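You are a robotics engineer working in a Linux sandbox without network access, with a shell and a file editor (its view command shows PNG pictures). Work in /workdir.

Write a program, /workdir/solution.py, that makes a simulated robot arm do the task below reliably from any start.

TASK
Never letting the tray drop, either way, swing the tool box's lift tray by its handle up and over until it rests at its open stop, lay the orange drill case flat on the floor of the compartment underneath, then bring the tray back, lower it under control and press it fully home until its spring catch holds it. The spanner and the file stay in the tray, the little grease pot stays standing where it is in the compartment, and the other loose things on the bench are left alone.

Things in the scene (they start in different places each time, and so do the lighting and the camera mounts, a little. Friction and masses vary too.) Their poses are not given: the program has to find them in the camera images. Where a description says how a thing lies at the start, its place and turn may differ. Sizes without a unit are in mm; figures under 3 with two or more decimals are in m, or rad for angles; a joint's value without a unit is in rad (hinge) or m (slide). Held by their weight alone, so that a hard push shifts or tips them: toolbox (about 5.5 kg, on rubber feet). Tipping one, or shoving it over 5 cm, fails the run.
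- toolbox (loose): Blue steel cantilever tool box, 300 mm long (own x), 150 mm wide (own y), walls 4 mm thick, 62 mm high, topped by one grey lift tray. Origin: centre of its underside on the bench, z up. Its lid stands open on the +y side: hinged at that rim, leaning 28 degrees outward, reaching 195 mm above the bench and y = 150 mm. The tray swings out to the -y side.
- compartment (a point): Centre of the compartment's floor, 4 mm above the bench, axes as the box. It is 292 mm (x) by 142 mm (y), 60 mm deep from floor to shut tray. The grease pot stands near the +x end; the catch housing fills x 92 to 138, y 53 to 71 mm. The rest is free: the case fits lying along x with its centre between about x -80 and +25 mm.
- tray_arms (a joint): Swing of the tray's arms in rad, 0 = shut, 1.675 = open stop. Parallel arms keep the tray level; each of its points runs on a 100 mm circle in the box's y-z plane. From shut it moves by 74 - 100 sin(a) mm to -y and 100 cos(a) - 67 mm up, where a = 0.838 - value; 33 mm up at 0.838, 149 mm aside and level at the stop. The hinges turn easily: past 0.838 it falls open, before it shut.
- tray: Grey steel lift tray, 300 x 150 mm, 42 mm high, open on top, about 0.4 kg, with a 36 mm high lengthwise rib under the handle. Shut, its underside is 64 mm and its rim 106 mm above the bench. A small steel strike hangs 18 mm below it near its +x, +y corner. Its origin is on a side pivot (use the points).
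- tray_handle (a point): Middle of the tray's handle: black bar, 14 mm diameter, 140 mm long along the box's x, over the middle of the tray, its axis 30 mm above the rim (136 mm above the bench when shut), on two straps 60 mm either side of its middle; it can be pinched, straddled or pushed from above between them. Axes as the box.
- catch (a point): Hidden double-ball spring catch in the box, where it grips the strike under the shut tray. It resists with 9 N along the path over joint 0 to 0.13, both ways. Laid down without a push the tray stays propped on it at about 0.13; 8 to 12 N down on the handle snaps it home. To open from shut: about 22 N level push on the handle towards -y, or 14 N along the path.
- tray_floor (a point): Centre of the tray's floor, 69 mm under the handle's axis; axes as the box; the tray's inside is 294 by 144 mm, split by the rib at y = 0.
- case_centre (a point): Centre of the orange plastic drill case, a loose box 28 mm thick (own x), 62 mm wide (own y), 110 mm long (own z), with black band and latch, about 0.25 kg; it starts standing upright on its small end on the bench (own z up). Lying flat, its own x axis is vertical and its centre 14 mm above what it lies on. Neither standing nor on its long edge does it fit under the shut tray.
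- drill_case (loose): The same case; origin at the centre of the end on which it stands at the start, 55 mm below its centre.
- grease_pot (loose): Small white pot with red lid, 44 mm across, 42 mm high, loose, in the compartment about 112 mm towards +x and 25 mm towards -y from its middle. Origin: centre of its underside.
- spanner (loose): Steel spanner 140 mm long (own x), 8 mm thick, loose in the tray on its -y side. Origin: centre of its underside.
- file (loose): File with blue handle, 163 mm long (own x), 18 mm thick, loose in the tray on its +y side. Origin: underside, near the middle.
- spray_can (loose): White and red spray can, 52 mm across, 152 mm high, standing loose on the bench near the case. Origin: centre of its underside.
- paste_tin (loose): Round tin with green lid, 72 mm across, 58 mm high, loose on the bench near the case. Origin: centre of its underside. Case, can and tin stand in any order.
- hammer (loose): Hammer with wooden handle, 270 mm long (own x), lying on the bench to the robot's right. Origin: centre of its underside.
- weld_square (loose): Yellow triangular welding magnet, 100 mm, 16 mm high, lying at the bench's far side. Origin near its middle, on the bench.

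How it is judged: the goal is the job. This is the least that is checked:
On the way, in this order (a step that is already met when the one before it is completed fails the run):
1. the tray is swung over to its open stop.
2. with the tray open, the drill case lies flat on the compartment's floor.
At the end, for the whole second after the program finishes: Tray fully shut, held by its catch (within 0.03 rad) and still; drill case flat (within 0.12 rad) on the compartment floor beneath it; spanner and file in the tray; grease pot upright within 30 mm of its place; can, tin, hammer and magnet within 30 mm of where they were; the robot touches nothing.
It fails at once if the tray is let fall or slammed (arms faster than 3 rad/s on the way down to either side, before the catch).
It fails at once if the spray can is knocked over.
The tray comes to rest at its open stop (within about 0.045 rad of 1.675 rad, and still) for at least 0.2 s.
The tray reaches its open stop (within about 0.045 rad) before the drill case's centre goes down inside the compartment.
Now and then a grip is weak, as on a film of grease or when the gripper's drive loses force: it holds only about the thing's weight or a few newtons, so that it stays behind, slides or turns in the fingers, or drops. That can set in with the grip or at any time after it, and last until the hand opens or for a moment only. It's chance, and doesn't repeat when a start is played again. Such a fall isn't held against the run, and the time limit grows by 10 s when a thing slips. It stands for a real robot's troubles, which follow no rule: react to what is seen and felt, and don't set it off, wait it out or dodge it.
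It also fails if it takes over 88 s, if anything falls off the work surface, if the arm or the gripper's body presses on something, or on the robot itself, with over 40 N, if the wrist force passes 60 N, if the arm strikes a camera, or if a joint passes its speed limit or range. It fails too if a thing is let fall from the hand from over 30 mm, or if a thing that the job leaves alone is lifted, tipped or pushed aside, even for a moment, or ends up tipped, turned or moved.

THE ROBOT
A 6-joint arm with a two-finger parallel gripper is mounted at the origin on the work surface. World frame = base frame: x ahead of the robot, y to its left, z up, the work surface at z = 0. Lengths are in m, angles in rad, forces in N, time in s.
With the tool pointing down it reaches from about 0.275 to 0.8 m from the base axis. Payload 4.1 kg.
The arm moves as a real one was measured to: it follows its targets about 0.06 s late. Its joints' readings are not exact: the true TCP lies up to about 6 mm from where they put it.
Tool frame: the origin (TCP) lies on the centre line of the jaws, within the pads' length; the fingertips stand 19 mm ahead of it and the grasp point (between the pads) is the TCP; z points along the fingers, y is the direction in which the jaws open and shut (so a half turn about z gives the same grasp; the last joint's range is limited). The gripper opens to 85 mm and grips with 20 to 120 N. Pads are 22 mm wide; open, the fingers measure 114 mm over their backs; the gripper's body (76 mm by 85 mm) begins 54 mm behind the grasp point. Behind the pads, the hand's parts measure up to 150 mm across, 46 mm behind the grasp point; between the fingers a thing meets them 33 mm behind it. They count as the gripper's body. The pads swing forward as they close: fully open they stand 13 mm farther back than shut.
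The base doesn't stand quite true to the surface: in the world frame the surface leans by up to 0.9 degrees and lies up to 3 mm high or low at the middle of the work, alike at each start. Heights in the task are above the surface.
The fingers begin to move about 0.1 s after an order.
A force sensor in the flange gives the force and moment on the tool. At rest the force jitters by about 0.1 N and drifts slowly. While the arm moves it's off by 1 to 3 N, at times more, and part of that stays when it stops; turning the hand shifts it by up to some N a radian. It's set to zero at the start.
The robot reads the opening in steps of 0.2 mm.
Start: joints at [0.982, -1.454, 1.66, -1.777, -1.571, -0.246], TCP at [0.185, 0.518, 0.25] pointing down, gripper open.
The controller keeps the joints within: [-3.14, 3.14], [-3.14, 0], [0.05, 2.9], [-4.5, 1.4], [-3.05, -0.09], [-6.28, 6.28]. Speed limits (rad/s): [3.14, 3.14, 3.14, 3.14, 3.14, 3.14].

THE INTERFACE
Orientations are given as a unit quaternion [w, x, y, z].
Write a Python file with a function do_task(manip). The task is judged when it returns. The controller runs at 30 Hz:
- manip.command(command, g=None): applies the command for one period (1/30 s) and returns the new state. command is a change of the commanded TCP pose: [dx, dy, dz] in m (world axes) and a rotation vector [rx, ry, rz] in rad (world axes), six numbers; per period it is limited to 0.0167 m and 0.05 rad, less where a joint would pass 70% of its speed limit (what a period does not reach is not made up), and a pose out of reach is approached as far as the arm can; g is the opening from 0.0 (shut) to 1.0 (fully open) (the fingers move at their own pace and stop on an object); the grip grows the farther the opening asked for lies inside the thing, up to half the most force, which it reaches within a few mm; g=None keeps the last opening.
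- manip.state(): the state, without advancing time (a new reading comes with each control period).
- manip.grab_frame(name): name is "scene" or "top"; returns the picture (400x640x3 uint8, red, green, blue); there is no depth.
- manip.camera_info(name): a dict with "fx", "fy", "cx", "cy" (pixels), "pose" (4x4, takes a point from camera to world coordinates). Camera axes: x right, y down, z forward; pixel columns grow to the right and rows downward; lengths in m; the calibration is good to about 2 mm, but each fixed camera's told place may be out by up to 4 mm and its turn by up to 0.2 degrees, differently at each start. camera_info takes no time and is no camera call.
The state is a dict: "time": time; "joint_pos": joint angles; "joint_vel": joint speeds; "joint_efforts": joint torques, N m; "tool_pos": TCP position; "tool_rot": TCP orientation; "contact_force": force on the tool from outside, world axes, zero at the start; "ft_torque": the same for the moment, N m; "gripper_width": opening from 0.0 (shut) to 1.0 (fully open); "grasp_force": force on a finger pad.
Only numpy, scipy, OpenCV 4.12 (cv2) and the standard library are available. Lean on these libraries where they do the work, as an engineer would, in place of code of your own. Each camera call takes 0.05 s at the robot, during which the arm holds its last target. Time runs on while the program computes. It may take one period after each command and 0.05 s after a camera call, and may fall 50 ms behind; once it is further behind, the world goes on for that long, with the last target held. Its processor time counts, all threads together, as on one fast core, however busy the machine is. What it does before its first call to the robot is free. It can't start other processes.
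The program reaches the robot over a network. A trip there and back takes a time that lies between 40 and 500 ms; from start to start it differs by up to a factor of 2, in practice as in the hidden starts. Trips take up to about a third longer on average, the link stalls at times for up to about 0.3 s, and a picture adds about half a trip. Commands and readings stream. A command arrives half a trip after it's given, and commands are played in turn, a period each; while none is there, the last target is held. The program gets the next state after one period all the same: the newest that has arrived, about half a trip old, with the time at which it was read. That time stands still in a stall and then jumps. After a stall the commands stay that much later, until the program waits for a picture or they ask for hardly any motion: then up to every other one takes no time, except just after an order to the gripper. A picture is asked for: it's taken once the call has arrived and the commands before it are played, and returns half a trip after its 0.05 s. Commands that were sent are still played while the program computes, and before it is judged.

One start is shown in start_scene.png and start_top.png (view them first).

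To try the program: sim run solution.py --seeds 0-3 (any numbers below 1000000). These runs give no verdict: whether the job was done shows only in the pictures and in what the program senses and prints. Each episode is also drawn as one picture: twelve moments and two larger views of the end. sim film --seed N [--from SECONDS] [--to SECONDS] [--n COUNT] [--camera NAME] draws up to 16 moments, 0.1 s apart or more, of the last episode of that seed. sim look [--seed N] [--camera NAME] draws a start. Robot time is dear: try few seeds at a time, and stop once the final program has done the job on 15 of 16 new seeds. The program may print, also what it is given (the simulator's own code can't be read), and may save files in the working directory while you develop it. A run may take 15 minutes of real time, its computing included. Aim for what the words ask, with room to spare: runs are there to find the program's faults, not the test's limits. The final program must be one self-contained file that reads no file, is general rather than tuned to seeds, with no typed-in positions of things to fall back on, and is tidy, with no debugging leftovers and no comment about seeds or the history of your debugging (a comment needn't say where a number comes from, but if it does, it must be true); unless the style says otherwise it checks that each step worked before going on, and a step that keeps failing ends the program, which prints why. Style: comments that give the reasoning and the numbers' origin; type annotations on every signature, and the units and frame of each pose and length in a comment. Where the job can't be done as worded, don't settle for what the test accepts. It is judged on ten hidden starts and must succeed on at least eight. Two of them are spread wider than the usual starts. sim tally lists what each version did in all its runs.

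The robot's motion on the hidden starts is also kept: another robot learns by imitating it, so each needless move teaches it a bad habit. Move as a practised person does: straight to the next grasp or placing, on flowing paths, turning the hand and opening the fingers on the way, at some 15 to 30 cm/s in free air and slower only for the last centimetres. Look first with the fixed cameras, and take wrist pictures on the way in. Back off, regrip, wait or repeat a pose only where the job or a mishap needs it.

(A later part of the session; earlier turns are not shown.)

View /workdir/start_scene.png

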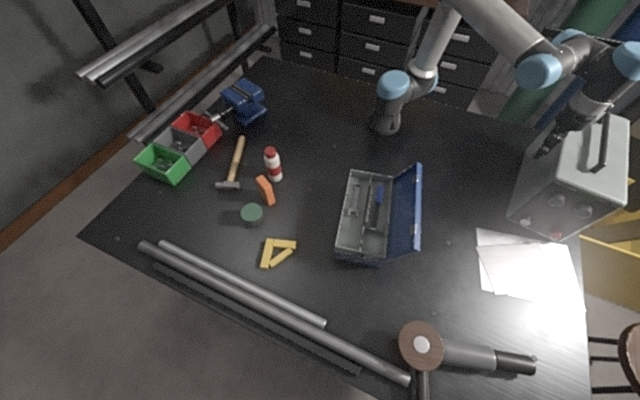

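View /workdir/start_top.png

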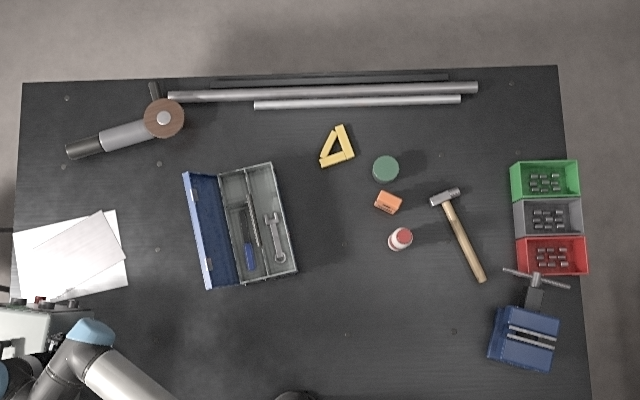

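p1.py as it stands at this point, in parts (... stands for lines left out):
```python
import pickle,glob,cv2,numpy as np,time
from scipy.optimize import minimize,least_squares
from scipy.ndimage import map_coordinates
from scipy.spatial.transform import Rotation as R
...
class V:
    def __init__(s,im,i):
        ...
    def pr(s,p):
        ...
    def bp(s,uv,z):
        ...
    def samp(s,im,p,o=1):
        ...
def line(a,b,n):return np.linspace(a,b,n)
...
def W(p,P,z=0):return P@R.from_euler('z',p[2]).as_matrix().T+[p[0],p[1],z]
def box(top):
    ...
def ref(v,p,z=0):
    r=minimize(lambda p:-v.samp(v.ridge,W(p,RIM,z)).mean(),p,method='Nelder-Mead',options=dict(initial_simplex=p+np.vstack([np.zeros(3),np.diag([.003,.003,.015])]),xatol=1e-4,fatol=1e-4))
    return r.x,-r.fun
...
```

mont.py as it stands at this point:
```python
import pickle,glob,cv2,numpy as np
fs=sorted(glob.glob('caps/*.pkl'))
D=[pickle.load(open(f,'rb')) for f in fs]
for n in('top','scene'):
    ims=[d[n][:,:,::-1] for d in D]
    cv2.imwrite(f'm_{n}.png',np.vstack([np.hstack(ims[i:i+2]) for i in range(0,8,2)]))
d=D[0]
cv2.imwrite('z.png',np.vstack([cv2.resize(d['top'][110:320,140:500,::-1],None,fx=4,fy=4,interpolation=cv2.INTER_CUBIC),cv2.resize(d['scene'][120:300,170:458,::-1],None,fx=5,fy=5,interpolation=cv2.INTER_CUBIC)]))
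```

```bash
cd /workdir; cat > solution.py <<'E'
"""Swing the tool box's tray open, lay the drill case flat beneath it, and shut the tray again.

The tray is pinched by its handle and led along its known circle, yielding a little to the
forces across it. The standing case is gripped across its width with the hand leaning one way
and set down with the hand leaning the other way, which turns it flat without a regrip.

Units are m, rad, s and N throughout. A pose is a 4x4 matrix that takes a point from a thing's
own frame into the world (robot base) frame, unless its comment names another frame.
"""
import itertools
from dataclasses import dataclass
from typing import Any, Callable, Iterator, Optional, Sequence

import cv2
import numpy as np
from scipy.ndimage import convolve1d, map_coordinates
from scipy.optimize import least_squares, minimize
from scipy.spatial.transform import Rotation, Slerp

Array = np.ndarray

# ---- Sizes from the task's description; lengths in m, in the box's frame unless noted ----
OPEN_STOP = 1.675                                # rad, swing of the tray's arms
TRAY_ARM = 0.100
HANDLE_HEIGHT = 0.136                            # the bar's axis, tray shut
HANDLE_WIDTH = 0.014
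FLOOR_HEIGHT = 0.004                             # the compartment's floor
CASE_HALF = np.array([0.014, 0.031, 0.055])      # case frame, origin at its centre
CAN_RADIUS, CAN_HEIGHT = 0.026, 0.152
TIN_RADIUS, TIN_HEIGHT = 0.036, 0.058
FULL_OPENING = 0.085
PERIOD = 1 / 30                                  # s

# ---- Motion ----
FAST, SLOW = 0.28, 0.08                          # m/s, in free air and for the last centimetres
TURN_RATE = 1.15                                 # rad/s; the controller allows 1.5
JOINT_RATE = 2.0                                 # rad/s; the controller clips at 70 % of 3.14
TRAVEL_HEIGHT = 0.205                            # m, world z of the TCP: empty fingers clear the can
CARRY_HEIGHT = 0.25                              # m, world z: so does a case that hangs 83 mm down
HOVER_HEIGHT = 0.125                             # m, world z: a hanging case is still off the floor
SQUEEZE = 0.008                                  # m inside a thing; 4 mm gave the full 58 N on the handle
ATTEMPTS = 4                                     # tries of a step before giving up

# ---- Contact; both stiffnesses were measured by pushing sideways on the pinched handle ----
STIFFNESS = 6500.0                               # N per m of commanded motion
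GRIP_STIFFNESS = 19000.0                         # N per m of measured motion: fingers and box alone
MAX_LEAD = 0.003                                 # m ahead of the reading: under 30 N whatever the link's delay
BUMP_FORCE = 20.0                                # N, well over the sensor's error in motion


class TaskError(RuntimeError):
    """A step that cannot be completed; the message says why."""


# =============================================================================================
# Geometry
# =============================================================================================

def make_pose(position: Sequence[float] = (0, 0, 0), rotvec: Sequence[float] = (0, 0, 0)) -> Array:
    """Pose from a position (m) and a rotation vector (rad)."""
    pose = np.eye(4)
    pose[:3, :3] = Rotation.from_rotvec(rotvec).as_matrix()
    pose[:3, 3] = position
    return pose


def apply(pose: Array, points: Array) -> Array:
    """Points (m) carried from the pose's own frame into its parent frame."""
    return np.asarray(points) @ pose[:3, :3].T + pose[:3, 3]


def moved(pose: Array, shift: Sequence[float]) -> Array:
    """The pose shifted along the world's axes (m)."""
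    result = pose.copy()
    result[:3, 3] += shift
    return result


def at_height(pose: Array, height: float) -> Array:
    """The pose moved straight up or down to a world z (m)."""
    return moved(pose, (0, 0, height - pose[2, 3]))


def turn_between(a: Array, b: Array) -> float:
    """Angle (rad) between the orientations of two poses."""
    return float(np.arccos(np.clip((np.sum(a[:3, :3] * b[:3, :3]) - 1) / 2, -1, 1)))


def tilt_of(tool: Array) -> float:
    """Angle (rad) between the fingers and straight down."""
    return float(np.arccos(np.clip(-tool[2, 2], -1, 1)))


def grid(*axes: Sequence[float]) -> Array:
    """All combinations of the axes' values, one to a row."""
    return np.array(list(itertools.product(*axes)), dtype=float)


def polyline(corners: Sequence[Sequence[float]], spacing: float) -> Array:
    """Points about `spacing` (m) apart along a chain of straight lines."""
    ends = np.array(corners, dtype=float)
    return np.vstack([np.linspace(a, b, 2 + int(np.linalg.norm(b - a) / spacing))
                      for a, b in zip(ends, ends[1:])])


def tray_shift(swing: float) -> Array:
    """Displacement (m, box frame) of the tray from shut, at a swing of its arms (rad)."""
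    start = OPEN_STOP / 2
    return TRAY_ARM * np.array([0, np.sin(start - swing) - np.sin(start), np.cos(start - swing) - np.cos(start)])


def handle_point(swing: float) -> Array:
    """Middle of the handle (m, box frame) at a swing (rad)."""
    return tray_shift(swing) + (0, 0, HANDLE_HEIGHT)


HALF_TURN = make_pose(rotvec=(0, 0, np.pi))      # about the tool's z: the same grasp
CASE_SYMMETRIES = [np.eye(4)] + [make_pose(rotvec=np.pi * axis) for axis in np.eye(3)]
CASE_CORNERS = grid([-1, 1], [-1, 1], [-1, 1]) * CASE_HALF          # m, case frame
# The case's three resting poses on a level surface at z = 0.
STANDING = make_pose((0, 0, CASE_HALF[2]))
FLAT = make_pose((0, 0, CASE_HALF[0]), (0, np.pi / 2, 0))           # its length along x
ON_EDGE = make_pose((0, 0, CASE_HALF[1]), (np.pi / 2, 0, 0))


def nearest_flip(tool: Array, current: Array) -> Array:
    """Of a grasp's two tool poses, half a turn apart, the one nearer to `current`."""
    return min((tool, tool @ HALF_TURN), key=lambda pose: turn_between(pose, current))


# =============================================================================================
# Vision
# =============================================================================================

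class View:
    """One picture with its camera model. `shift` (m, world) corrects the camera's told place."""

    def __init__(self, image: Array, info: dict, shift: Array) -> None:
        self.pose = moved(np.array(info["pose"], dtype=float), shift)
        self.focal = np.array([info["fx"], info["fy"]])
        self.centre = np.array([info["cx"], info["cy"]])
        soft = cv2.GaussianBlur(image, (0, 0), 0.7)
        self.hsv = cv2.cvtColor(soft, cv2.COLOR_RGB2HSV)
        # Logarithms make contrasts independent of the lighting; the offsets damp noise in the dark.
        grey = np.log(cv2.cvtColor(soft, cv2.COLOR_RGB2GRAY).astype(np.float32) + 20)
        self.ridges = np.tanh((grey - cv2.GaussianBlur(grey, (0, 0), 1.3)) / 0.15)
        self.redness = np.log(soft[..., 0].astype(np.float32) + 30)
        # In sample pictures the case had hue 8-12 and saturation 100-125, red things hue 0-2,
        # the magnet hue 17 and up, and the hammer's handle a saturation under 95.
        hue, saturation, value = cv2.split(self.hsv)
        by_hue = np.interp(np.arange(256), [3, 6, 12, 16], [0, 1, 1, 0]).astype(np.float32)
        by_saturation = np.interp(np.arange(256), [40, 100], [0, 1]).astype(np.float32)
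        self.orange = by_hue[hue] * by_saturation[saturation] * (value > 45)

    def project(self, points: Array) -> Array:
        """Pixels (column, row) of world points (m)."""
        local = (points - self.pose[:3, 3]) @ self.pose[:3, :3]
        return local[..., :2] / local[..., 2:] * self.focal + self.centre

    def on_plane(self, pixels: Array, height: float) -> Array:
        """World points (m) where the pixels' rays meet the level plane z = height."""
        rays = np.insert((pixels - self.centre) / self.focal, 2, 1, axis=-1) @ self.pose[:3, :3].T
        return self.pose[:3, 3] + rays * (height - self.pose[2, 3]) / rays[..., 2:]

    def coloured(self, hues: tuple[int, int], saturation: int) -> Array:
        """Mask of the pixels within a range of OpenCV hues (which may start below 0)."""
        hue = (self.hsv[..., 0].astype(np.int16) - hues[0]) % 180
        return (hue <= hues[1] - hues[0]) & (self.hsv[..., 1] >= saturation) & (self.hsv[..., 2] > 25)


def sample(image: Array, pixels: Array, order: int = 1) -> Array:
    """The image's values at (column, row) positions."""
    return map_coordinates(image, [pixels[..., 1], pixels[..., 0]], order=order, mode="nearest")


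def blobs(mask: Array, min_area: float) -> list[Array]:
    """Outlines (pixels) of a mask's patches, without specks and thin fringes."""
    clean = cv2.morphologyEx(mask.astype(np.uint8), cv2.MORPH_OPEN, np.ones((3, 3), np.uint8))
    outlines = cv2.findContours(clean, cv2.RETR_EXTERNAL, cv2.CHAIN_APPROX_NONE)[0]
    return [line[:, 0].astype(float) for line in outlines if cv2.contourArea(line) >= min_area]


# Centre lines of the shut tray's 3 mm rim and of the rib's top beyond the handle (m, box frame).
# They show as thin bright lines.
TRAY_LINES = np.vstack([
    polyline([(x * 0.1485, y * 0.0735, 0.106) for x, y in ((1, 1), (1, -1), (-1, -1), (-1, 1), (1, 1))], 0.005),
    polyline([(0.08, 0, 0.103), (0.1485, 0, 0.103)], 0.005),
    polyline([(-0.08, 0, 0.103), (-0.1485, 0, 0.103)], 0.005)])


def level_pose(place: Sequence[float]) -> Array:
    """Pose on the bench from world x, y (m) and yaw (rad)."""
    return make_pose((place[0], place[1], 0), (0, 0, place[2]))


def fit_tray(view: View, guess: Array, yaws: Sequence[float]) -> tuple[float, Array]:
    """Best match of the shut tray's lines within 30 mm of a guessed place (x, y, yaw).

    Returns the lines' mean ridge strength (0 to 1) and the place.
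    """
    steps = np.arange(-0.03, 0.031, 0.0025)
    shifts = grid(steps, steps, [0])
    candidates = []
    for yaw in yaws:
        points = apply(level_pose(guess + (0, 0, yaw)), TRAY_LINES[::3]) + shifts[:, None]
        scores = sample(view.ridges, view.project(points), order=0).mean(axis=1)
        candidates.append((scores.max(), guess + shifts[scores.argmax()] + (0, 0, yaw)))
    start = max(candidates, key=lambda candidate: candidate[0])[1]
    simplex = start + np.vstack([np.zeros(3), np.diag([0.003, 0.003, 0.015])])
    fit = minimize(lambda place: -sample(view.ridges, view.project(apply(level_pose(place), TRAY_LINES))).mean(),
                   start, method="Nelder-Mead", options={"initial_simplex": simplex, "xatol": 2e-4, "fatol": 1e-3})
    return -fit.fun, fit.x


def find_box(top: View, scene: View) -> Optional[list[Array]]:
    """The shut box's place (world x, y, yaw) according to each of the two cameras."""
    fits = []
    for outline in blobs(top.coloured((103, 125), 70), 500):
        # The lid is the blue patch 300 mm long; its middle is about 150 mm up and 115 mm to +y.
        middle, sides, degrees = cv2.minAreaRect(top.on_plane(outline, 0.15)[:, :2].astype(np.float32))
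        if not 0.25 < max(sides) < 0.38:
            continue
        along = np.radians(degrees) + (np.pi / 2 if sides[1] > sides[0] else 0)
        for yaw in (along, along - np.pi):
            origin = apply(level_pose((*middle, yaw)), (0, -0.115, 0))
            fits.append(fit_tray(top, np.array([*origin[:2], yaw]), np.arange(-0.1, 0.11, 0.025)))
    strength, place = max(fits, key=lambda fit: fit[0], default=(0.0, None))
    if strength < 0.3:                           # true fits scored 0.4 to 0.75 in sample pictures
        return None
    strength, second = fit_tray(scene, place, [0])
    agrees = strength > 0.25 and np.linalg.norm((second - place)[:2]) < 0.018
    return [place, second if agrees else place]


def find_swing(views: Sequence[View], box: Array) -> float:
    """The swing (rad) at which the tray's lines match the pictures best."""
    swings = np.arange(-0.04, OPEN_STOP + 0.05, 0.01)
    points = apply(box, TRAY_LINES + np.array([tray_shift(swing) for swing in swings])[:, None])
    scores = sum(sample(view.ridges, view.project(points)).mean(axis=1) for view in views)
    return float(np.clip(swings[np.argmax(scores)], 0, OPEN_STOP))


def find_lid(views: Sequence[View], hues: tuple[int, int], saturation: int, radius: float,
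             height: float) -> Optional[Array]:
    """Centre (m, world) of a round coloured lid of known radius and height (m)."""
    top, scene = views
    seen_from_scene = cv2.blur(scene.coloured(hues, saturation).astype(np.float32), (7, 7))
    best, best_error = None, 1.0
    for outline in blobs(top.coloured(hues, saturation), 40):
        points = top.on_plane(outline, height)
        centre = points.mean(axis=0)
        misfit = np.sqrt(np.mean((np.linalg.norm(points - centre, axis=1) / radius - 1) ** 2))
        unconfirmed = 1 - sample(seen_from_scene, scene.project(centre[None]))[0]
        error = misfit / 0.4 + 0.3 * unconfirmed     # the scene camera's view of it may be blocked
        if error < best_error:
            best, best_error = centre, error
    return best


def case_outline(view: View, case: Array) -> tuple[Array, Array]:
    """Points (m, case frame) along the case's silhouette, and their outward image normals."""
    pixels = view.project(apply(case, CASE_CORNERS))
    start = cv2.convexHull(pixels.astype(np.float32), returnPoints=False)[:, 0]
    end = np.roll(start, -1)
    sides = pixels[end] - pixels[start]
    lengths = np.linalg.norm(sides, axis=1)
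    reached = np.concatenate([[0], np.cumsum(lengths)])
    along = (np.arange(60) + 0.5) / 60 * reached[-1]
    side = np.searchsorted(reached, along) - 1
    share = ((along - reached[side]) / lengths[side])[:, None]
    points = CASE_CORNERS[start[side]] * (1 - share) + CASE_CORNERS[end[side]] * share
    return points, sides[side][:, ::-1] * (1, -1) / lengths[side, None]


def orange_contrast(view: View, pixels: Array, normals: Array) -> Array:
    """How much more orange it is just inside outline pixels than just outside (colour bleeds by 2 px)."""
    return sample(view.orange, pixels - 2 * normals, 0) - sample(view.orange, pixels + 2.5 * normals, 0)


def case_edges(view: View, case: Array, reach: float) -> tuple[Array, Array, Array]:
    """The brightness edges within `reach` pixels of the case's silhouette that have orange inside.

    Returns the outline points (m, case frame), their normals and the edges' pixels.
    """
    points, normals = case_outline(view, case)
    pixels = view.project(apply(case, points))
    steps = np.arange(-reach - 0.5, reach + 0.6, 0.25)
    profiles = sample(view.redness, pixels[:, None] + steps[:, None] * normals[:, None])
    drops = profiles[:, :-4] - profiles[:, 4:]   # over one pixel
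    best = drops.argmax(axis=1)
    edges = pixels + steps[best + 2, None] * normals
    found = ((drops.max(axis=1) > 0.08) & (best > 0) & (best < drops.shape[1] - 1)
             & (orange_contrast(view, edges, normals) > 0.1))
    return points[found], normals[found], edges[found]


def refine_case(views: Sequence[View], guess: Array, axes: Array, freedom: Array) -> tuple[float, Array]:
    """Fit the case's silhouette to the edges in both pictures; returns a quality (0 to 1) and the pose.

    `freedom` says how far it may plausibly move along (m) and turn about (rad) the columns of `axes`.
    """
    def posed(change: Array) -> Array:
        motion = change * freedom
        return moved(make_pose(rotvec=axes @ motion[3:]) @ moved(guess, -guess[:3, 3]),
                     guess[:3, 3] + axes @ motion[:3])

    def misfits(change: Array, matches: list) -> Array:
        case = posed(change)
        gaps = [np.sum((view.project(apply(case, points)) - edges) * normals, axis=1)
                for view, (points, normals, edges) in zip(views, matches)]
        return np.concatenate([change, *gaps])

    change = np.zeros(6)
    for reach in (4.0, 3.0, 2.0):
        matches = [case_edges(view, posed(change), reach) for view in views]
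        fit = least_squares(misfits, change, args=(matches,), loss="soft_l1", f_scale=0.5, max_nfev=6)
        change = fit.x
    on_edge = np.sum(np.abs(fit.fun[6:]) < 0.9)
    return float(on_edge) / (60 * len(views)), posed(change)


def search_case(views: Sequence[View], guesses: Sequence[Array], shifts: Array, axes: Array,
                freedom: Array, keep: int) -> tuple[float, Array]:
    """Try each guessed pose at each shift (m, world) by colour, then refine the `keep` best."""
    ranked = []
    for guess in guesses:
        scores = np.zeros(len(shifts))
        for view in views:
            points, normals = case_outline(view, guess)
            slides = view.project(guess[:3, 3] + shifts) - view.project(guess[:3, 3])
            pixels = view.project(apply(guess, points[::2])) + slides[:, None]
            scores += orange_contrast(view, pixels, normals[::2]).mean(axis=1)
        ranked.append((scores.max(), moved(guess, shifts[scores.argmax()])))
    ranked.sort(key=lambda entry: -entry[0])
    return max((refine_case(views, pose, axes, freedom) for _, pose in ranked[:keep]), key=lambda fit: fit[0])


# How far (m, rad) a fit may stray from its guess: resting on a level surface; in any pose (both
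# along the world's axes); held between the pads (along the tool's axes).
RESTING_FREEDOM = np.array([0.01, 0.01, 0.002, 0.003, 0.003, 0.3])
FULL_FREEDOM = np.array([0.01, 0.01, 0.01, 0.3, 0.3, 0.3])
HELD_FREEDOM = np.array([0.006, 0.004, 0.006, 0.01, 0.2, 0.01])


def find_resting_case(views: Sequence[View], rests: Sequence[Array]) -> tuple[float, Optional[Array]]:
    """The best fit of the case in one of the given resting poses, anywhere on the bench."""
    steps = np.arange(-0.024, 0.025, 0.004)
    top = views[0]
    guesses = [level_pose((*top.on_plane(outline.mean(axis=0), rest[2, 3])[:2], yaw)) @ rest
               for outline in blobs(top.orange > 0.6, 50) for rest in rests
               for yaw in np.arange(0, np.pi, np.pi / 16)]
    if not guesses:
        return 0.0, None
    return search_case(views, guesses, grid(steps, steps, [0]), np.eye(3), RESTING_FREEDOM, 2 * len(rests))


def find_fallen_case(views: Sequence[View]) -> tuple[float, Optional[Array]]:
    """The case after a mishap: resting on any face, or else propped on something in any pose."""
    quality, case = find_resting_case(views, [STANDING, FLAT, ON_EDGE])
    if case is None or quality > 0.8:
        return quality, case
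    # Its height is now unknown, so it is sought along the top camera's line of sight.
    sight = views[0].pose[:3, 3] - case[:3, 3]
    steps = np.arange(-0.012, 0.013, 0.006)
    shifts = np.vstack([grid(steps, steps, [0]) + sight / sight[2] * (height - case[2, 3])
                        for height in np.arange(0.02, 0.18, 0.012)])
    guesses = [make_pose(case[:3, 3], rotvec) for rotvec in Rotation.random(300, rng=0).as_rotvec()]
    free_quality, free_case = search_case(views, guesses, shifts, np.eye(3), FULL_FREEDOM, 8)
    # Three more degrees of freedom always fit a little better.
    return (free_quality, free_case) if free_quality > quality + 0.1 else (quality, case)


def find_held_case(views: Sequence[View], tool: Array, expected: Array) -> tuple[float, Array]:
    """The case between the pads, where it can only turn about the jaws' axis and slide."""
    steps = np.arange(-0.024, 0.025, 0.006)
    in_hand = np.linalg.inv(tool) @ expected
    guesses = [tool @ make_pose(rotvec=(0, turn, 0)) @ in_hand for turn in np.radians(np.arange(-120, 121, 12))]
    shifts = grid(steps, [-0.004, 0, 0.004], steps) @ tool[:3, :3].T
    return search_case(views, guesses, shifts, tool[:3, :3], HELD_FREEDOM, 3)


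# =============================================================================================
# The robot's shape and the room around it
# =============================================================================================

def arm_posture(tools: Array) -> tuple[Array, Array]:
    """Joint angles (N x 6) and world positions (N x 4 x 3) of the elbow and the three wrist joints.

    Closed-form inverse kinematics for N tool poses, on the branch the arm starts in. The
    lengths are a UR5e's, which with 154 mm of tool reproduce the start pose's readings.
    """
    upper, fore, up = 0.425, 0.392, np.array([0.0, 0.0, 1.0])
    fingers, jaws = tools[:, :3, 2], tools[:, :3, 1]
    wrist3 = tools[:, :3, 3] - 0.2544 * fingers
    pan = (np.arctan2(wrist3[:, 1], wrist3[:, 0])
           - np.arcsin(np.minimum(1, 0.134 / np.hypot(wrist3[:, 0], wrist3[:, 1]))))
    outward = np.stack([np.cos(pan), np.sin(pan), np.zeros_like(pan)], axis=1)
    sideways = np.cross(up, outward)
    link = np.cross(fingers, sideways)
    link /= np.linalg.norm(link, axis=1, keepdims=True)
    wrist2 = wrist3 - 0.1 * link
    wrist1 = wrist2 - 0.134 * sideways
    out, rise = np.vecdot(wrist1, outward), wrist1[:, 2] - 0.163
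    bend = np.arccos(np.clip((out ** 2 + rise ** 2 - upper ** 2 - fore ** 2) / (2 * upper * fore), -1, 1))
    lift = np.arctan2(rise, out) + np.arctan2(fore * np.sin(bend), upper + fore * np.cos(bend))
    elbow = upper * np.cos(lift)[:, None] * outward + (0.163 + upper * np.sin(lift))[:, None] * up
    pitch = -np.pi / 2 - np.arctan2(link[:, 2], np.vecdot(link, outward)) + lift - bend
    roll = np.arctan2(np.vecdot(jaws, np.cross(fingers, link)), np.vecdot(jaws, link))
    joints = np.stack([pan, -lift, bend, pitch, -np.arccos(np.vecdot(fingers, sideways)), roll], axis=1)
    return joints, np.stack([elbow, wrist1, wrist2, wrist3], axis=1)


def within_reach(tools: Array) -> bool:
    """Whether all the tool poses keep the arm well clear of its limits, of full stretch and of itself."""
    joints = arm_posture(tools)[0][:, 1:5]
    return bool(np.all((joints > (-2.6, 0.45, -4.2, -2.7)) & (joints < (-0.15, 2.55, 1.1, -0.45))))


def hand_points(opening: float) -> Array:
    """Points (m, tool frame) on the fingers, their linkages and the body's front, at an opening (m)."""
    half = opening / 2
    tip = 0.019 - 0.013 * (opening / FULL_OPENING) ** 2.6      # the pads swing back on an arc
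    # The linkage is widest 52 mm behind the fingertip (150 mm when open); the knuckles behind
    # it, as on a Robotiq 2F-85, stay about 138 mm across.
    finger = np.vstack([polyline([(x, half, tip - 0.037), (x, half, tip), (x, half + 0.008, tip),
                                  (x, half + 0.0145, tip - 0.037), (x, half + 0.0325, tip - 0.052),
                                  (x, 0.069, -0.09), (x, 0.0425, -0.1)], 0.015) for x in (-0.011, 0.011)])
    body = polyline([(x * 0.038, y * 0.0425, -0.054) for x, y in ((1, 1), (1, -1), (-1, -1), (-1, 1), (1, 1))], 0.02)
    return np.vstack([finger, finger * (1, -1, 1), body])


def robot_spheres(tools: Array, opening: float, carried: Optional[Array]) -> tuple[Array, Array]:
    """World centres (N x M x 3) and radii (M) that cover the hand, the lower arm and a carried case.

    `carried` is the case's pose in the tool frame.
    """
    local = hand_points(opening)
    if carried is not None:
        local = np.vstack([local, apply(carried, grid([-1, 1], [-1, 0, 1], np.linspace(-1, 1, 5)) * CASE_HALF)])
    stem = grid([0], [0], np.linspace(-0.08, -0.21, 6))
    elbow, wrist1, wrist2, wrist3 = arm_posture(tools)[1].swapaxes(0, 1)
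    arm = [wrist3, wrist2, wrist1] + [wrist1 + share * (elbow - wrist1) for share in (0.15, 0.3, 0.45)]
    hand = np.vstack([local, stem]) @ tools[:, :3, :3].swapaxes(1, 2) + tools[:, None, :3, 3]
    radii = np.concatenate([np.zeros(len(local)), np.full(len(stem), 0.045), np.full(len(arm), 0.068)])
    return np.concatenate([hand, np.stack(arm, axis=1)], axis=1), radii


def block_distance(points: Array, centre: Sequence[float], half: Sequence[float]) -> Array:
    """Signed distance (m) from points to a block that lies along their frame's axes."""
    excess = np.abs(points - centre) - half
    return np.linalg.norm(np.maximum(excess, 0), axis=-1) + np.minimum(excess.max(axis=-1), 0)


def post_distance(points: Array, top: Sequence[float], radius: float) -> Array:
    """Distance (m) from points to an upright cylinder, given by the centre of its top."""
    offset = points - top
    return np.hypot(np.maximum(np.hypot(offset[..., 0], offset[..., 1]) - radius, 0), np.maximum(offset[..., 2], 0))


# The open box as blocks: centre and half sizes (m, box frame).
OPEN_BOX_BLOCKS = [
    ((0, 0.073, 0.031), (0.15, 0.002, 0.031)), ((0, -0.073, 0.031), (0.15, 0.002, 0.031)),      # side walls
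    ((0.148, 0, 0.031), (0.002, 0.075, 0.031)), ((-0.148, 0, 0.031), (0.002, 0.075, 0.031)),    # end walls
    ((0.115, 0.062, 0.031), (0.023, 0.009, 0.031)),                                             # catch
    ((0, -0.149, 0.085), (0.15, 0.075, 0.021)), ((0, -0.149, 0.124), (0.07, 0.007, 0.019))]     # tray, handle
LID_IN_BOX = make_pose((0, 0.075, 0.062), (-np.radians(28), 0, 0))  # origin at the hinge, z up the lid


@dataclass
class Bench:
    """What stands in the robot's way once the tray is open."""
    box: Array                                   # pose
    can: Array                                   # centre of its top (m, world)
    tin: Array                                   # likewise

    def gaps(self, tools: Array, opening: float, carried: Optional[Array] = None,
             case: Optional[Array] = None) -> tuple[Array, Array]:
        """Least gap (m) at each tool pose to the box or the `case` pose, and to the things left alone."""
        points, radii = robot_spheres(tools, opening, carried)
        in_box = apply(np.linalg.inv(self.box), points)
        work = [block_distance(in_box, centre, half) for centre, half in OPEN_BOX_BLOCKS]
        work.append(block_distance(apply(np.linalg.inv(LID_IN_BOX), in_box), (0, 0, 0.075), (0.15, 0.004, 0.075)))
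        work.append(points[..., 2] + 0.003)      # the bench, set low so that the case may rest on it
        if case is not None:
            work.append(block_distance(apply(np.linalg.inv(case), points), (0, 0, 0), CASE_HALF))
        loose = [post_distance(points, self.can, CAN_RADIUS), post_distance(points, self.tin, TIN_RADIUS),
                 post_distance(in_box, (0.112, -0.025, 0.046), 0.022 + 0.005),      # the pot is "about" there
                 np.where(radii > 0.05, points[..., 2] - 0.09, 1.0)]    # the wrist stays above bins and vice
        return (np.min(work, axis=0) - radii).min(axis=1), (np.min(loose, axis=0) - radii).min(axis=1)

    def holds(self, point: Array) -> bool:
        """Whether a world point (m) is within or over the compartment."""
        return bool(np.all(np.abs(apply(np.linalg.inv(self.box), point)[:2]) < (0.146, 0.071)))


# =============================================================================================
# Paths
# =============================================================================================

@dataclass
class Waypoint:
    """A tool pose, the speed (m/s) of the leg that leads to it, and the opening (m) due there."""
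    tool: Array
    speed: float
    opening: float


@dataclass
class Path:
    """Tool poses (N x 4 x 4) and openings (m), one for each control period."""
    tools: Array
    openings: Array


def rounded(values: Array, blend: float) -> Array:
    """A sampled motion averaged over `blend` seconds, so that it starts, corners and stops smoothly."""
    half = round(blend / PERIOD / 2)
    window = np.hanning(2 * half + 3)[1:-1]
    padded = np.pad(values, [(half, half)] + [(0, 0)] * (values.ndim - 1), mode="edge")
    return convolve1d(padded, window / window.sum(), axis=0, mode="nearest")


def make_path(start: Array, opening: float, waypoints: Sequence[Waypoint], blend: float = 0.55) -> Path:
    """One flowing motion from rest at `start`, past the waypoints, to rest at the last of them."""
    knots = np.array([start] + [point.tool for point in waypoints])
    legs = [max(np.linalg.norm(b[:3, 3] - a[:3, 3]) / point.speed, turn_between(a, b) / TURN_RATE, 1e-3)
            for a, b, point in zip(knots, knots[1:], waypoints)]
    times = np.concatenate([[0], np.cumsum(legs)])
    values = np.column_stack([knots[:, :3, 3], [opening] + [point.opening for point in waypoints]])
    slerp = Slerp(times, Rotation.from_matrix(knots[:, :3, :3]))
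    count = int(times[-1] / PERIOD) + 2
    for _ in range(2):                           # the second pass slows down a path that rushes a joint
        ticks = np.linspace(0, times[-1], count)
        smooth = rounded(np.column_stack([np.interp(ticks, times, column) for column in values.T]), blend)
        quats = slerp(ticks).as_quat()
        quats[1:] *= np.cumprod(np.sign(np.vecdot(quats[1:], quats[:-1])))[:, None]
        tools = np.tile(np.eye(4), (len(smooth), 1, 1))
        tools[:, :3, :3] = Rotation.from_quat(rounded(quats, blend)).as_matrix()
        tools[:, :3, 3] = smooth[:, :3]
        rate = np.abs(np.diff(np.unwrap(arm_posture(tools)[0], axis=0), axis=0)).max() / PERIOD
        if rate < JOINT_RATE:
            break
        count = int(count * 1.1 * rate / JOINT_RATE) + 1
    return Path(tools, smooth[:, 3])


def is_clear(path: Path, bench: Bench, margin: float, carried: Optional[Array] = None,
             case: Optional[Array] = None) -> bool:
    """Whether a path is in reach and keeps `margin` (m) from the things left alone.

    The box and the case may be shaved near the path's ends, where the hand works at them.
    """
    tools = path.tools[::-3]
    from_ends = np.linalg.norm(tools[:, None, :3, 3] - path.tools[[0, -1], :3, 3], axis=2).min(axis=1)
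    work, loose = bench.gaps(tools, path.openings[-1], carried, case)
    return (within_reach(tools) and loose.min() > margin
            and bool(np.all(work > np.interp(from_ends, [0.03, 0.07, 0.12], [-1, 0, 0.008]))))


# =============================================================================================
# Planning the case's transfer
# =============================================================================================

@dataclass
class Grasp:
    """A way to hold the case."""
    tool: Array                                  # pose in the case's frame
    width: float                                 # m between the pads

    @property
    def opening(self) -> float:
        """Opening (m) on the way in: 10 mm a side covers the cameras' and the arm's errors."""
        return self.width + 0.020


@dataclass
class Transfer:
    """A checked way to fetch the case and bring it to a resting pose."""
    grasp: Grasp
    approach: Path
    target: Array                                # the case's pose at the end


def case_grasps(jaw_axis: int) -> Iterator[Grasp]:
    """Grasps across the case's width (axis 1) or thickness (axis 0), from every side in 7.5 degree steps."""
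    # The TCP is set off towards the hand: 7 mm keeps the fingertips off the floor beside the
    # flat case, and 28 mm keeps the case's end from the palm, which is 33 mm behind the TCP.
    set_off = np.array([0.007, 0.012, 0.028])
    jaws = np.eye(3)[jaw_axis]
    for angle in np.radians(np.arange(0, 360, 7.5)):
        fingers = Rotation.from_rotvec(angle * jaws).apply((0, 0, 1))
        tool = make_pose(-np.sign(fingers) * (np.abs(fingers) > 0.2) * set_off)
        tool[:3, :3] = np.column_stack([np.cross(jaws, fingers), jaws, fingers])
        yield Grasp(tool, 2 * CASE_HALF[jaw_axis])


def compartment_targets(bench: Bench, rest: Array) -> list[Array]:
    """Poses of the case on the compartment's floor, well within the free range of x -80 to +25 mm."""
    # The hand is only 2 mm a side narrower than the gap to the open tray, and has more room at the lid.
    return [bench.box @ moved(rest, (x, 0.001, FLOOR_HEIGHT)) for x in (-0.05, -0.005)]


def bench_targets(bench: Bench, case: Array) -> list[Array]:
    """Free spots near the case at which to stand it, facing the robot, for a better grasp."""
    spots = case[:3, 3] * (1, 1, 0) + grid(*[np.arange(-0.24, 0.25, 0.06)] * 2, [0])
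    in_box = apply(np.linalg.inv(bench.box), spots)
    room = np.min([post_distance(spots, bench.can, CAN_RADIUS) - 0.04, post_distance(spots, bench.tin, TIN_RADIUS),
                   block_distance(in_box, (0, -0.04, 0), (0.15, 0.19, 1))], axis=0)
    # Hammer and magnet are not tracked, so only the stretch between them and the robot is used.
    usable = (room > 0.07) & (np.hypot(spots[:, 0], spots[:, 1]) > 0.4) & (spots[:, 0] < 0.58) & (spots[:, 1] > -0.3)
    spots = sorted(spots[usable], key=lambda spot: np.linalg.norm(spot - case[:3, 3]))[:4]
    return [level_pose((x, y, np.arctan2(y, x))) @ STANDING for x, y, _ in spots]


def carry_path(start: Array, place: Array, opening: float) -> Path:
    """Lift the case, turn it on the way over, and come down to hover above the placing pose."""
    hover = at_height(place, max(HOVER_HEIGHT, place[2, 3] + 0.04))
    if np.linalg.norm((place - start)[:2, 3]) < 0.12:        # within the compartment: no tray to cross
        height = max(start[2, 3], hover[2, 3] + 0.03)
    else:
        height = CARRY_HEIGHT
    poses = (at_height(start, height), at_height(place, height), hover)
    return make_path(start, opening, [Waypoint(pose, FAST, opening) for pose in poses], blend=0.7)


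def approach_paths(start: Array, opening: float, pick: Array, grasp: Grasp) -> Iterator[Path]:
    """Ways to a grasp, the most direct first: up out of the box, across, and in along the fingers."""
    rise = Waypoint(at_height(start, max(start[2, 3], TRAVEL_HEIGHT - 0.015)), FAST, opening)
    before, near = pick @ make_pose((0, 0, -0.08)), pick @ make_pose((0, 0, -0.025))
    above = at_height(near, max(near[2, 3], TRAVEL_HEIGHT))
    for poses in ([before], [at_height(before, max(before[2, 3], TRAVEL_HEIGHT)), before], [above]):
        between = [Waypoint(pose, FAST, grasp.opening) for pose in (*poses, near)]
        yield make_path(start, opening, [rise, *between, Waypoint(pick, SLOW, grasp.opening)])


def placings(grasp: Grasp, start: Array, targets: Sequence[Array]) -> list[tuple[float, Array]]:
    """Cost and case pose for each way to bring the grasped case to a target with the hand from above."""
    options = []
    for target, symmetry in itertools.product(targets, CASE_SYMMETRIES):
        place = target @ symmetry @ grasp.tool
        if tilt_of(place) < np.radians(68):
            # Little turning, little lean, and the hand leaning over the middle of the targets' range.
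            middle = np.mean([pose[:3, 3] for pose in targets], axis=0)
            off_middle = np.linalg.norm((place @ make_pose((0, 0, -0.1)))[:2, 3] - middle[:2])
            options.append((0.5 * turn_between(start, place) + tilt_of(place) ** 2 + off_middle, target @ symmetry))
    return sorted(options, key=lambda option: option[0])


def fits_at(tool: Array, bench: Bench, opening: float, margin: float, snug: float = 0.0) -> bool:
    """Whether the robot has room at a tool pose and just above it; `snug` (m) is the gap due to the box."""
    tools = np.array([tool, moved(tool, (0, 0, 0.02))])
    if not within_reach(tools):
        return False
    work, loose = bench.gaps(tools, opening)
    return work.min() > snug and loose.min() > margin


def plan_transfer(bench: Bench, start: Array, opening: float, case: Array, grasps: Sequence[Grasp],
                  targets: Sequence[Array], margin: float) -> Optional[Transfer]:
    """The cheapest grasp, approach and target that keep `margin` (m) from the things left alone."""
    options = []
    for grasp in grasps:
        pick = case @ grasp.tool
        if tilt_of(pick) < np.radians(62) and fits_at(pick, bench, grasp.opening, margin, snug=-0.004):
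            if turn_between(pick @ HALF_TURN, start) < turn_between(pick, start):
                grasp, pick = Grasp(grasp.tool @ HALF_TURN, grasp.width), pick @ HALF_TURN
            cost = 0.5 * turn_between(start, pick) + tilt_of(pick) ** 2
            options += [(cost + more, grasp, target) for more, target in placings(grasp, pick, targets)]
    for _, grasp, target in sorted(options, key=lambda option: option[0]):
        pick, place = case @ grasp.tool, target @ grasp.tool
        if not (fits_at(place, bench, grasp.width + 0.006, margin)
                and is_clear(carry_path(pick, place, grasp.width), bench, margin, carried=np.linalg.inv(grasp.tool))):
            continue
        for approach in approach_paths(start, opening, pick, grasp):
            if is_clear(approach, bench, margin, case=case):
                return Transfer(grasp, approach, target)
    return None


def choose_transfer(bench: Bench, start: Array, opening: float, case: Array) -> Transfer:
    """Straight into the compartment if possible; else by way of standing the case on a free spot."""
    across_width = list(case_grasps(1))
    flat = compartment_targets(bench, FLAT)
    for margin in (0.018, 0.011):
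        if transfer := plan_transfer(bench, start, opening, case, across_width, flat, margin):
            return transfer
    grasps, spots = across_width + list(case_grasps(0)), bench_targets(bench, case)
    for margin in (0.011, 0.005):
        if transfer := plan_transfer(bench, start, opening, case, grasps, spots, margin):
            return transfer
    raise TaskError("there is no room to grasp the drill case where it is")


# =============================================================================================
# The robot
# =============================================================================================

class Robot:
    """Keeps the commanded pose, since commands are changes of it and readings arrive late."""

    def __init__(self, manip: Any) -> None:
        self.manip = manip
        self.state = manip.state()
        self.target = self.tool                  # commanded pose
        self.opening = FULL_OPENING              # m, commanded
        self.tare = self.state["contact_force"].copy()       # N, world axes: the sensor's present offset

    @property
    def tool(self) -> Array:
        """The latest measured tool pose."""
        rotation = Rotation.from_quat(self.state["tool_rot"], scalar_first=True)
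        return make_pose(self.state["tool_pos"], rotation.as_rotvec())

    @property
    def force(self) -> Array:
        """Force on the tool (N, world axes) since it last was free."""
        return self.state["contact_force"] - self.tare

    @property
    def width(self) -> float:
        """Measured opening (m)."""
        return self.state["gripper_width"] * FULL_OPENING

    @property
    def lead(self) -> float:
        """How far (m) the commanded position is from the measured one."""
        return float(np.linalg.norm(self.target[:3, 3] - self.state["tool_pos"]))

    def step(self, tool: Optional[Array] = None, opening: Optional[float] = None) -> None:
        """Command a tool pose and an opening (m) for one period; None keeps the last."""
        tool = self.target if tool is None else tool
        turn = Rotation.from_matrix(tool[:3, :3] @ self.target[:3, :3].T).as_rotvec()
        order = None
        if opening is not None and abs(opening - self.opening) > 1e-6:
            self.opening, order = opening, float(np.clip(opening / FULL_OPENING, 0, 1))
        self.state = self.manip.command(np.concatenate([tool[:3, 3] - self.target[:3, 3], turn]), order)
        self.target = tool

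    def wait(self, done: Callable[[], bool], timeout: float) -> bool:
        """Hold still until `done`, for at most `timeout` (s); returns whether it came true."""
        for _ in range(round(timeout / PERIOD)):
            if done():
                return True
            self.step()
        return done()

    def follow(self, path: Path, alarm: Callable[[], bool] = lambda: False) -> bool:
        """Run a path through the air; stops and returns False on a bump or when `alarm` says so."""
        for tool, opening in zip(path.tools[1:], path.openings[1:]):
            self.step(tool, opening)
            if np.linalg.norm(self.force) > BUMP_FORCE:
                self.relax()
                return False
            if alarm():
                return False
            # The offset changes as the hand turns. Following it within half a second leaves bumps visible.
            self.tare += 0.07 * self.force
        return True

    def move(self, waypoints: Sequence[Waypoint], blend: float = 0.55) -> bool:
        """Flow past the waypoints; False if the hand bumped into something."""
        return self.follow(make_path(self.target, self.opening, waypoints, blend))

    def relax(self) -> None:
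        """Take the commanded position back to the measured one, which ends a push."""
        gap = self.state["tool_pos"] - self.target[:3, 3]
        count = 1 + int(np.linalg.norm(gap) / 0.008)
        for _ in range(count):
            self.step(moved(self.target, gap / count))

    def arrive(self) -> None:
        """Wait until the readings show the arm at its target."""
        self.wait(lambda: self.lead < 0.0015, 0.8)

    def grip(self, width: float) -> bool:
        """Close on a thing of known width (m); whether it is held firmly."""
        self.step(opening=width - SQUEEZE)
        return self.wait(lambda: self.state["grasp_force"] > 30 and abs(self.width - width) < 0.005, 1.2)

    def release(self, opening: float) -> None:
        """Open the fingers to `opening` (m) and wait until they have let go."""
        self.step(opening=opening)
        self.wait(lambda: self.state["grasp_force"] < 1 and self.width > opening - 0.003, 1.2)
        self.tare = self.state["contact_force"].copy()

    def touch_down(self, lowest: float, alarm: Callable[[], bool]) -> bool:
        """Lower the hand gently until the load rests; False if nothing is met by world z `lowest` (m)."""
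        for _ in range(round(12 / PERIOD)):
            if self.force[2] > 6:                # the case's weight is 2.5 N, the sensor's error up to 3 N
                self.relax()
                return True
            if alarm() or self.state["tool_pos"][2] < lowest:
                break
            self.step(moved(self.target, (0, 0, -np.clip(MAX_LEAD - self.lead, 0, 0.02 * PERIOD))))
        return False


# =============================================================================================
# The job
# =============================================================================================

class Job:
    """The steps of the task and what is known about the scene."""

    def __init__(self, manip: Any) -> None:
        self.manip = manip
        self.robot = Robot(manip)
        self.camera_shifts = {"top": np.zeros(3), "scene": np.zeros(3)}      # m, world
        self.bench, self.case = self.survey()
        self.swing = 0.0                         # rad, where the tray is believed to be
        self.handle_offset = np.zeros(3)         # m, box frame: the felt handle from its nominal circle

    def run(self) -> None:
        """Open the tray, put the case in, shut the tray."""
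        self.go_to_handle(CARRY_HEIGHT)          # over the lid, which is 195 mm high
        self.swing_tray(OPEN_STOP)
        self.stow_case()
        self.swing_tray(0.0)

    # ---- Looking ----

    def look(self) -> list[View]:
        """Fresh views from the top and the scene camera."""
        return [View(self.manip.grab_frame(name), self.manip.camera_info(name), shift)
                for name, shift in self.camera_shifts.items()]

    def survey(self) -> tuple[Bench, Array]:
        """Find the box, can and tin, and the standing case's pose."""
        for _ in range(ATTEMPTS):
            views = self.look()
            places = find_box(*views)
            if places is None:
                missing = "tool box"
                continue
            # The cameras' errors are independent: move both so that they see the box at the mean place.
            mean = np.mean(places, axis=0)
            for shift, view, place in zip(self.camera_shifts.values(), views, places):
                correction = (mean - place) * (1, 1, 0)
                shift += correction
                view.pose = moved(view.pose, correction)
            can = find_lid(views, (-8, 4), 85, 0.017, CAN_HEIGHT)       # its cap measured 34 mm across
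            tin = find_lid(views, (55, 85), 33, TIN_RADIUS, TIN_HEIGHT)
            quality, case = find_resting_case(views, [STANDING])
            if can is not None and tin is not None and quality > 0.4:
                return Bench(level_pose(mean), can, tin), case
            missing = "spray can" if can is None else "paste tin" if tin is None else "drill case"
        raise TaskError(f"the {missing} cannot be found in the pictures")

    def shift_scene(self, shift: Array) -> None:
        """Correct everything the cameras have placed, or will place, by a shift (m, world) found by touch."""
        for vector in (*self.camera_shifts.values(), self.bench.can, self.bench.tin):
            vector += shift
        self.bench.box, self.case = moved(self.bench.box, shift), moved(self.case, shift)

    def locate_case(self) -> None:
        """Find the case anew after a mishap, moving the arm out of the way if it blocks the view."""
        robot = self.robot
        for attempt in range(2):
            quality, case = find_fallen_case(self.look())
            if quality > (0.35 if attempt else 0.7):
                self.case = case
                return
            if attempt == 0:
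                aside = self.handle_pose(0.0)
                aside[:3, 3] = apply(self.bench.box, (-0.2, 0.25, 0.3))     # beyond the lid, towards the robot
                rise = at_height(robot.target, max(robot.target[2, 3], CARRY_HEIGHT))
                robot.move([Waypoint(pose, FAST, robot.opening) for pose in (rise, aside)])
        raise TaskError("the drill case cannot be found again")

    def case_is_stowed(self) -> bool:
        """Whether the case's pose is flat on the compartment's floor."""
        return (self.bench.holds(self.case[:3, 3]) and abs(self.case[2, 0]) > np.cos(0.12)
                and self.case[2, 3] < FLOOR_HEIGHT + CASE_HALF[0] + 0.012)

    # ---- The tray ----

    def handle_pose(self, swing: float) -> Array:
        """Tool pose that pinches the handle from above, jaws across the bar, at a swing (rad)."""
        tool = self.bench.box @ make_pose(handle_point(swing) + self.handle_offset, (np.pi, 0, 0))
        return nearest_flip(tool, self.robot.target)

    def go_to_handle(self, height: float) -> None:
        """Travel at world z `height` (m) and come down astride the handle."""
        robot, handle = self.robot, self.handle_pose(self.swing)
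        straddle = HANDLE_WIDTH + 0.026          # 13 mm a side exceeds the cameras' and the arm's errors
        waypoints = [Waypoint(at_height(robot.target, max(height, robot.target[2, 3])), FAST, robot.opening),
                     Waypoint(at_height(handle, height - 0.01), FAST, straddle),
                     Waypoint(moved(handle, (0, 0, 0.025)), FAST, straddle),
                     Waypoint(handle, SLOW, straddle)]
        if not robot.move(waypoints):
            raise TaskError("the hand bumped into something on its way to the tray's handle")

    def pinch_handle(self, doubt: float) -> bool:
        """Close on the handle, which may lie up to `doubt` (m) to either side, without shoving it.

        The fingers close slowly until one touches; their opening then tells where the bar is.
        """
        robot, across = self.robot, self.bench.box[:3, 1]
        robot.step(opening=min(robot.opening, HANDLE_WIDTH + 2 * doubt))
        robot.arrive()
        for _ in range(round(3 / PERIOD)):
            if robot.state["grasp_force"] > 1.2 or robot.width < HANDLE_WIDTH + 0.001:
                break
            if robot.state["grasp_force"] < 0.1:
                robot.tare += 0.3 * robot.force
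            # One finger's push grows by 3 N per mm of closing, so the order leads the reading by 5 mm at most.
            robot.step(opening=min(robot.opening, max(robot.opening - 0.022 * PERIOD, robot.width - 0.005)))
        push = robot.force @ across
        error = ((robot.state["tool_pos"] - robot.target[:3, 3]) @ across + push / GRIP_STIFFNESS
                 + np.sign(push) * max(robot.width - HANDLE_WIDTH, 0) / 2)
        self.shift_scene(error * across)
        robot.move([Waypoint(self.handle_pose(self.swing), SLOW, HANDLE_WIDTH)], blend=0.13)
        return robot.grip(HANDLE_WIDTH)

    def lead_tray(self, swing: float) -> tuple[float, float]:
        """Command one period of the tray's swing (rad), yielding to forces across its path.

        Returns the measured swing (rad) and the force (N) on the hand along the opening direction.
        """
        robot, box = self.robot, self.bench.box
        robot.step(self.handle_pose(swing))
        self.swing = swing
        pivot = handle_point(OPEN_STOP / 2) - (0, 0, TRAY_ARM) + self.handle_offset
        spoke = apply(np.linalg.inv(box), robot.state["tool_pos"]) - pivot
        lean = np.arctan2(spoke[1], spoke[2])
        tangent = np.array([0, -np.cos(lean), np.sin(lean)])
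        force = robot.force @ box[:3, :3]
        # The box's arms carry all loads across the path, so any force there is misalignment. A gain
        # of 6 % a period stays stable with up to 0.8 s of delay.
        strain = force - (force @ tangent) * tangent
        self.handle_offset = np.clip(self.handle_offset + 0.06 * strain / STIFFNESS, -0.005, 0.005)
        return OPEN_STOP / 2 - lean, float(force @ tangent)

    def sweep_tray(self, goal: float, watchful: bool) -> bool:
        """Lead the tray to a swing (rad); if `watchful`, stop and return False when it jams or gets away."""
        robot = self.robot
        swings = [self.swing]
        while swings[-1] != goal:
            # 1.2 rad/s is 12 cm/s and far below the 3 rad/s of a slam; slower in the catch and at the stop.
            rate = np.interp(swings[-1], [0.14, 0.3, OPEN_STOP - 0.15, OPEN_STOP], [0.4, 1.2, 1.2, 0.4])
            remaining = goal - swings[-1]
            swings.append(goal if abs(remaining) < rate * PERIOD else swings[-1] + np.sign(remaining) * rate * PERIOD)
        for swing in rounded(np.array(swings), 0.3):
            self.lead_tray(swing)
            if np.linalg.norm(robot.force) > 35 or watchful and abs(robot.width - HANDLE_WIDTH) > 0.007:
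                return False
        return True

    def seat_tray(self, stop: float) -> bool:
        """Press the tray against a stop (rad); whether it met the stop where it should be."""
        robot = self.robot
        # Shut, the push must exceed the 12 N that snap the catch. Open, it is enough that the
        # stop has taken over the tray's weight.
        direction, due = (1, 2.0) if stop > 0 else (-1, 14.0)
        for _ in range(round(2.5 / PERIOD)):
            advance = 0.15 * PERIOD if robot.lead < MAX_LEAD and direction * (self.swing - stop) < 0.08 else 0
            measured, force = self.lead_tray(self.swing + direction * advance)
            if -direction * force > due and direction * (measured - stop) > -0.025:
                return abs(robot.width - HANDLE_WIDTH) < 0.005
        return False

    def swing_tray(self, stop: float) -> None:
        """With the hand astride the handle, bring the tray to a stop (rad) and let go of it."""
        robot = self.robot
        doubt = 0.010 if stop > 0 else 0.003     # m: the second time, the handle has been felt already
        for _ in range(ATTEMPTS):
            seated = False
            if self.pinch_handle(doubt):
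                if self.sweep_tray(stop, watchful=True):
                    seated = self.seat_tray(stop)
                else:
                    # The bar is still between the fingers. Let it down on the side it leans to before opening them.
                    robot.wait(lambda: False, 0.2)
                    self.sweep_tray(0.0 if self.swing < OPEN_STOP / 2 else OPEN_STOP, watchful=False)
            robot.relax()
            self.swing = float(np.clip(self.swing, 0, OPEN_STOP))
            robot.release(HANDLE_WIDTH + 0.026)
            if seated and stop > 0:
                return
            clear = Waypoint(at_height(robot.target, TRAVEL_HEIGHT + 0.02), FAST, robot.opening)
            robot.move([clear], blend=0.4)
            self.swing = find_swing(self.look(), self.bench.box)
            if abs(self.swing - stop) < (0.05 if seated else 0.02):
                return
            print(f"The tray is at {self.swing:.2f} rad, not at {stop:.2f}; gripping its handle again.")
            self.go_to_handle(TRAVEL_HEIGHT)
            doubt = 0.010
        raise TaskError("the tray could not be brought to its " + ("open stop" if stop > 0 else "catch"))

    # ---- The case ----

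    def stow_case(self) -> None:
        """Bring the case flat into the compartment; ends with the hand astride the open tray's handle."""
        robot = self.robot
        for _ in range(ATTEMPTS + 1):
            transfer = choose_transfer(self.bench, robot.target, robot.opening, self.case)
            placed = self.pick_case(transfer) and self.place_case(transfer)
            at_handle = placed and self.case_is_stowed()
            if at_handle:
                # The way to the handle uncovers the compartment, so the check needs no move of its own.
                self.go_to_handle(TRAVEL_HEIGHT)
                quality, case = refine_case(self.look(), self.case, np.eye(3), RESTING_FREEDOM)
                if quality > 0.5:
                    self.case = case
                    return
            else:
                robot.move([Waypoint(at_height(robot.target, max(robot.target[2, 3], CARRY_HEIGHT)), FAST,
                                     robot.opening)])
            self.locate_case()
            if self.case_is_stowed():
                if np.linalg.norm((robot.target - self.handle_pose(self.swing))[:3, 3]) > 0.005:
                    self.go_to_handle(CARRY_HEIGHT)
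                return
            print("The drill case is not yet flat in the compartment; grasping it again.")
        raise TaskError("the drill case could not be laid flat in the compartment")

    def pick_case(self, transfer: Transfer) -> bool:
        """Go to the case and grip it."""
        robot, grasp = self.robot, transfer.grasp
        if robot.follow(transfer.approach):
            robot.wait(lambda: robot.lead < 0.006, 0.8)      # the order to close arrives after the last 6 mm
            for _ in range(2):
                if robot.grip(grasp.width):
                    return True
                robot.release(grasp.opening)
        print("The drill case could not be gripped.")
        return False

    def place_case(self, transfer: Transfer) -> bool:
        """Carry the gripped case to its target and set it down; False if it was lost on the way."""
        robot, grasp, target = self.robot, transfer.grasp, transfer.target

        def lost() -> bool:
            return robot.width < grasp.width - 0.005

        slipped = False
        for _ in range(3):
            if not robot.follow(carry_path(robot.target, target @ grasp.tool, robot.opening), lost):
                break
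            # A case that has turned in the fingers would meet the floor early, so look before going down.
            expected = robot.target @ np.linalg.inv(grasp.tool)
            quality, seen = find_held_case(self.look(), robot.target, expected)
            turn, slide = turn_between(seen, expected), np.linalg.norm((seen - expected)[:3, 3])
            if quality < 0.2 or turn < 0.3 and slide < 0.02:
                break
            print(f"The drill case has turned {turn:.2f} rad and moved {slide * 1000:.0f} mm in the fingers.")
            slipped = True
            grasp = Grasp(np.linalg.inv(seen) @ robot.target, grasp.width)
            target = self.target_after_slip(grasp, target)
        place = target @ grasp.tool
        if not lost() and np.linalg.norm((robot.target - place)[:2, 3]) < 0.03:
            # Stop short by the doubt in height: 6 mm for the arm and 6 mm for the bench, more after a slip.
            robot.follow(make_path(robot.target, robot.opening,
                                   [Waypoint(moved(place, (0, 0, 0.045)), 0.18, robot.opening),
                                    Waypoint(moved(place, (0, 0, 0.03 if slipped else 0.012)), SLOW, robot.opening)],
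                                   blend=0.3), lost)
            if robot.touch_down(place[2, 3] - 0.025, lost):
                robot.release(grasp.width + 0.006)           # any wider and the linkage meets the walls
                self.case = target
                return True
        if not lost():
            raise TaskError("the drill case could not be set down")
        print("The drill case has slipped out of the fingers.")
        return False

    def target_after_slip(self, grasp: Grasp, target: Array) -> Array:
        """Where the case can be set down as it is now held: as planned if possible, else on its end."""
        if self.bench.holds(target[:3, 3]):
            choices = [compartment_targets(self.bench, rest) for rest in (FLAT, STANDING)]
        else:
            choices = [[target]]
        for targets in choices:
            for _, pose in placings(grasp, self.robot.target, targets):
                if fits_at(pose @ grasp.tool, self.bench, grasp.width + 0.006, 0.005, snug=-0.004):
                    return pose
        raise TaskError("the drill case has slipped into a hold from which it cannot be set down")


def do_task(manip: Any) -> None:
    """Entry point: do the job, or say why it had to be given up."""
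    try:
        Job(manip).run()
        print("Done: the drill case lies flat under the shut tray.")
    except TaskError as error:
        print(f"Gave up: {error}.")
E
cat > off.py <<'E'
import pickle,glob,time,numpy as np,solution as S
np.set_printoptions(precision=3,suppress=True,linewidth=200)
class M:
    def __init__(s,d):s.d=d
    def state(s):return dict(tool_pos=np.array([.185,.518,.25]),tool_rot=np.array([0,.81734,.57615,0]),contact_force=np.zeros(3))
    def grab_frame(s,n):return s.d[n]
    def camera_info(s,n):return s.d[n+'_i']
if __name__=='__main__':
  for f in sorted(glob.glob('caps/*.pkl')):
    t=time.time();j=S.Job(M(pickle.load(open(f,'rb'))));t1=time.time()
    q=S.find_resting_case(j.look(),[S.STANDING])[0]
    j.robot.target=j.handle_pose(S.OPEN_STOP);t2=time.time()
    tr=S.choose_transfer(j.bench,j.robot.target,.04,j.case);t3=time.time()
    pick=j.case@tr.grasp.tool;pl=np.linalg.inv(j.bench.box)@tr.target@tr.grasp.tool
    print(j.case[:3,3],'yaw %.2f q %.2f'%(np.arctan2(j.case[1,0],j.case[0,0]),q),'can',j.bench.can[:2],'tin',j.bench.tin[:2],'pick',pick[:3,2],'place',pl[:3,3],pl[:3,2],len(tr.approach.tools),'t %.2f %.2f'%(t1-t,t3-t2))
  print(S.arm_posture(S.Robot(M(0)).target[None])[0])
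E
OMP_NUM_THREADS=1 python3 off.py
```

```text
[ 0.528 -0.258  0.056] yaw 2.96 q 0.91 can [ 0.655 -0.282] tin [ 0.547 -0.369] pick [ 0.696 -0.131 -0.706] place [-0.022  0.001  0.025] [-0.707 -0.    -0.707] 68 t 0.23 0.06
[ 0.523 -0.27   0.056] yaw 0.07 q 0.81 can [ 0.629 -0.225] tin [ 0.425 -0.229] pick [ 0.706  0.046 -0.707] place [-0.022  0.001  0.025] [-0.707 -0.    -0.707] 59 t 0.24 0.05
Traceback (most recent call last):
  File "/workdir/off.py", line 13, in <module>
    tr=S.choose_transfer(j.bench,j.robot.target,.04,j.case);t3=time.time()
  File "/workdir/solution.py", line 691, in choose_transfer
    raise TaskError("there is no room to grasp the drill case where it is")
solution.TaskError: there is no room to grasp the drill case where it is
```

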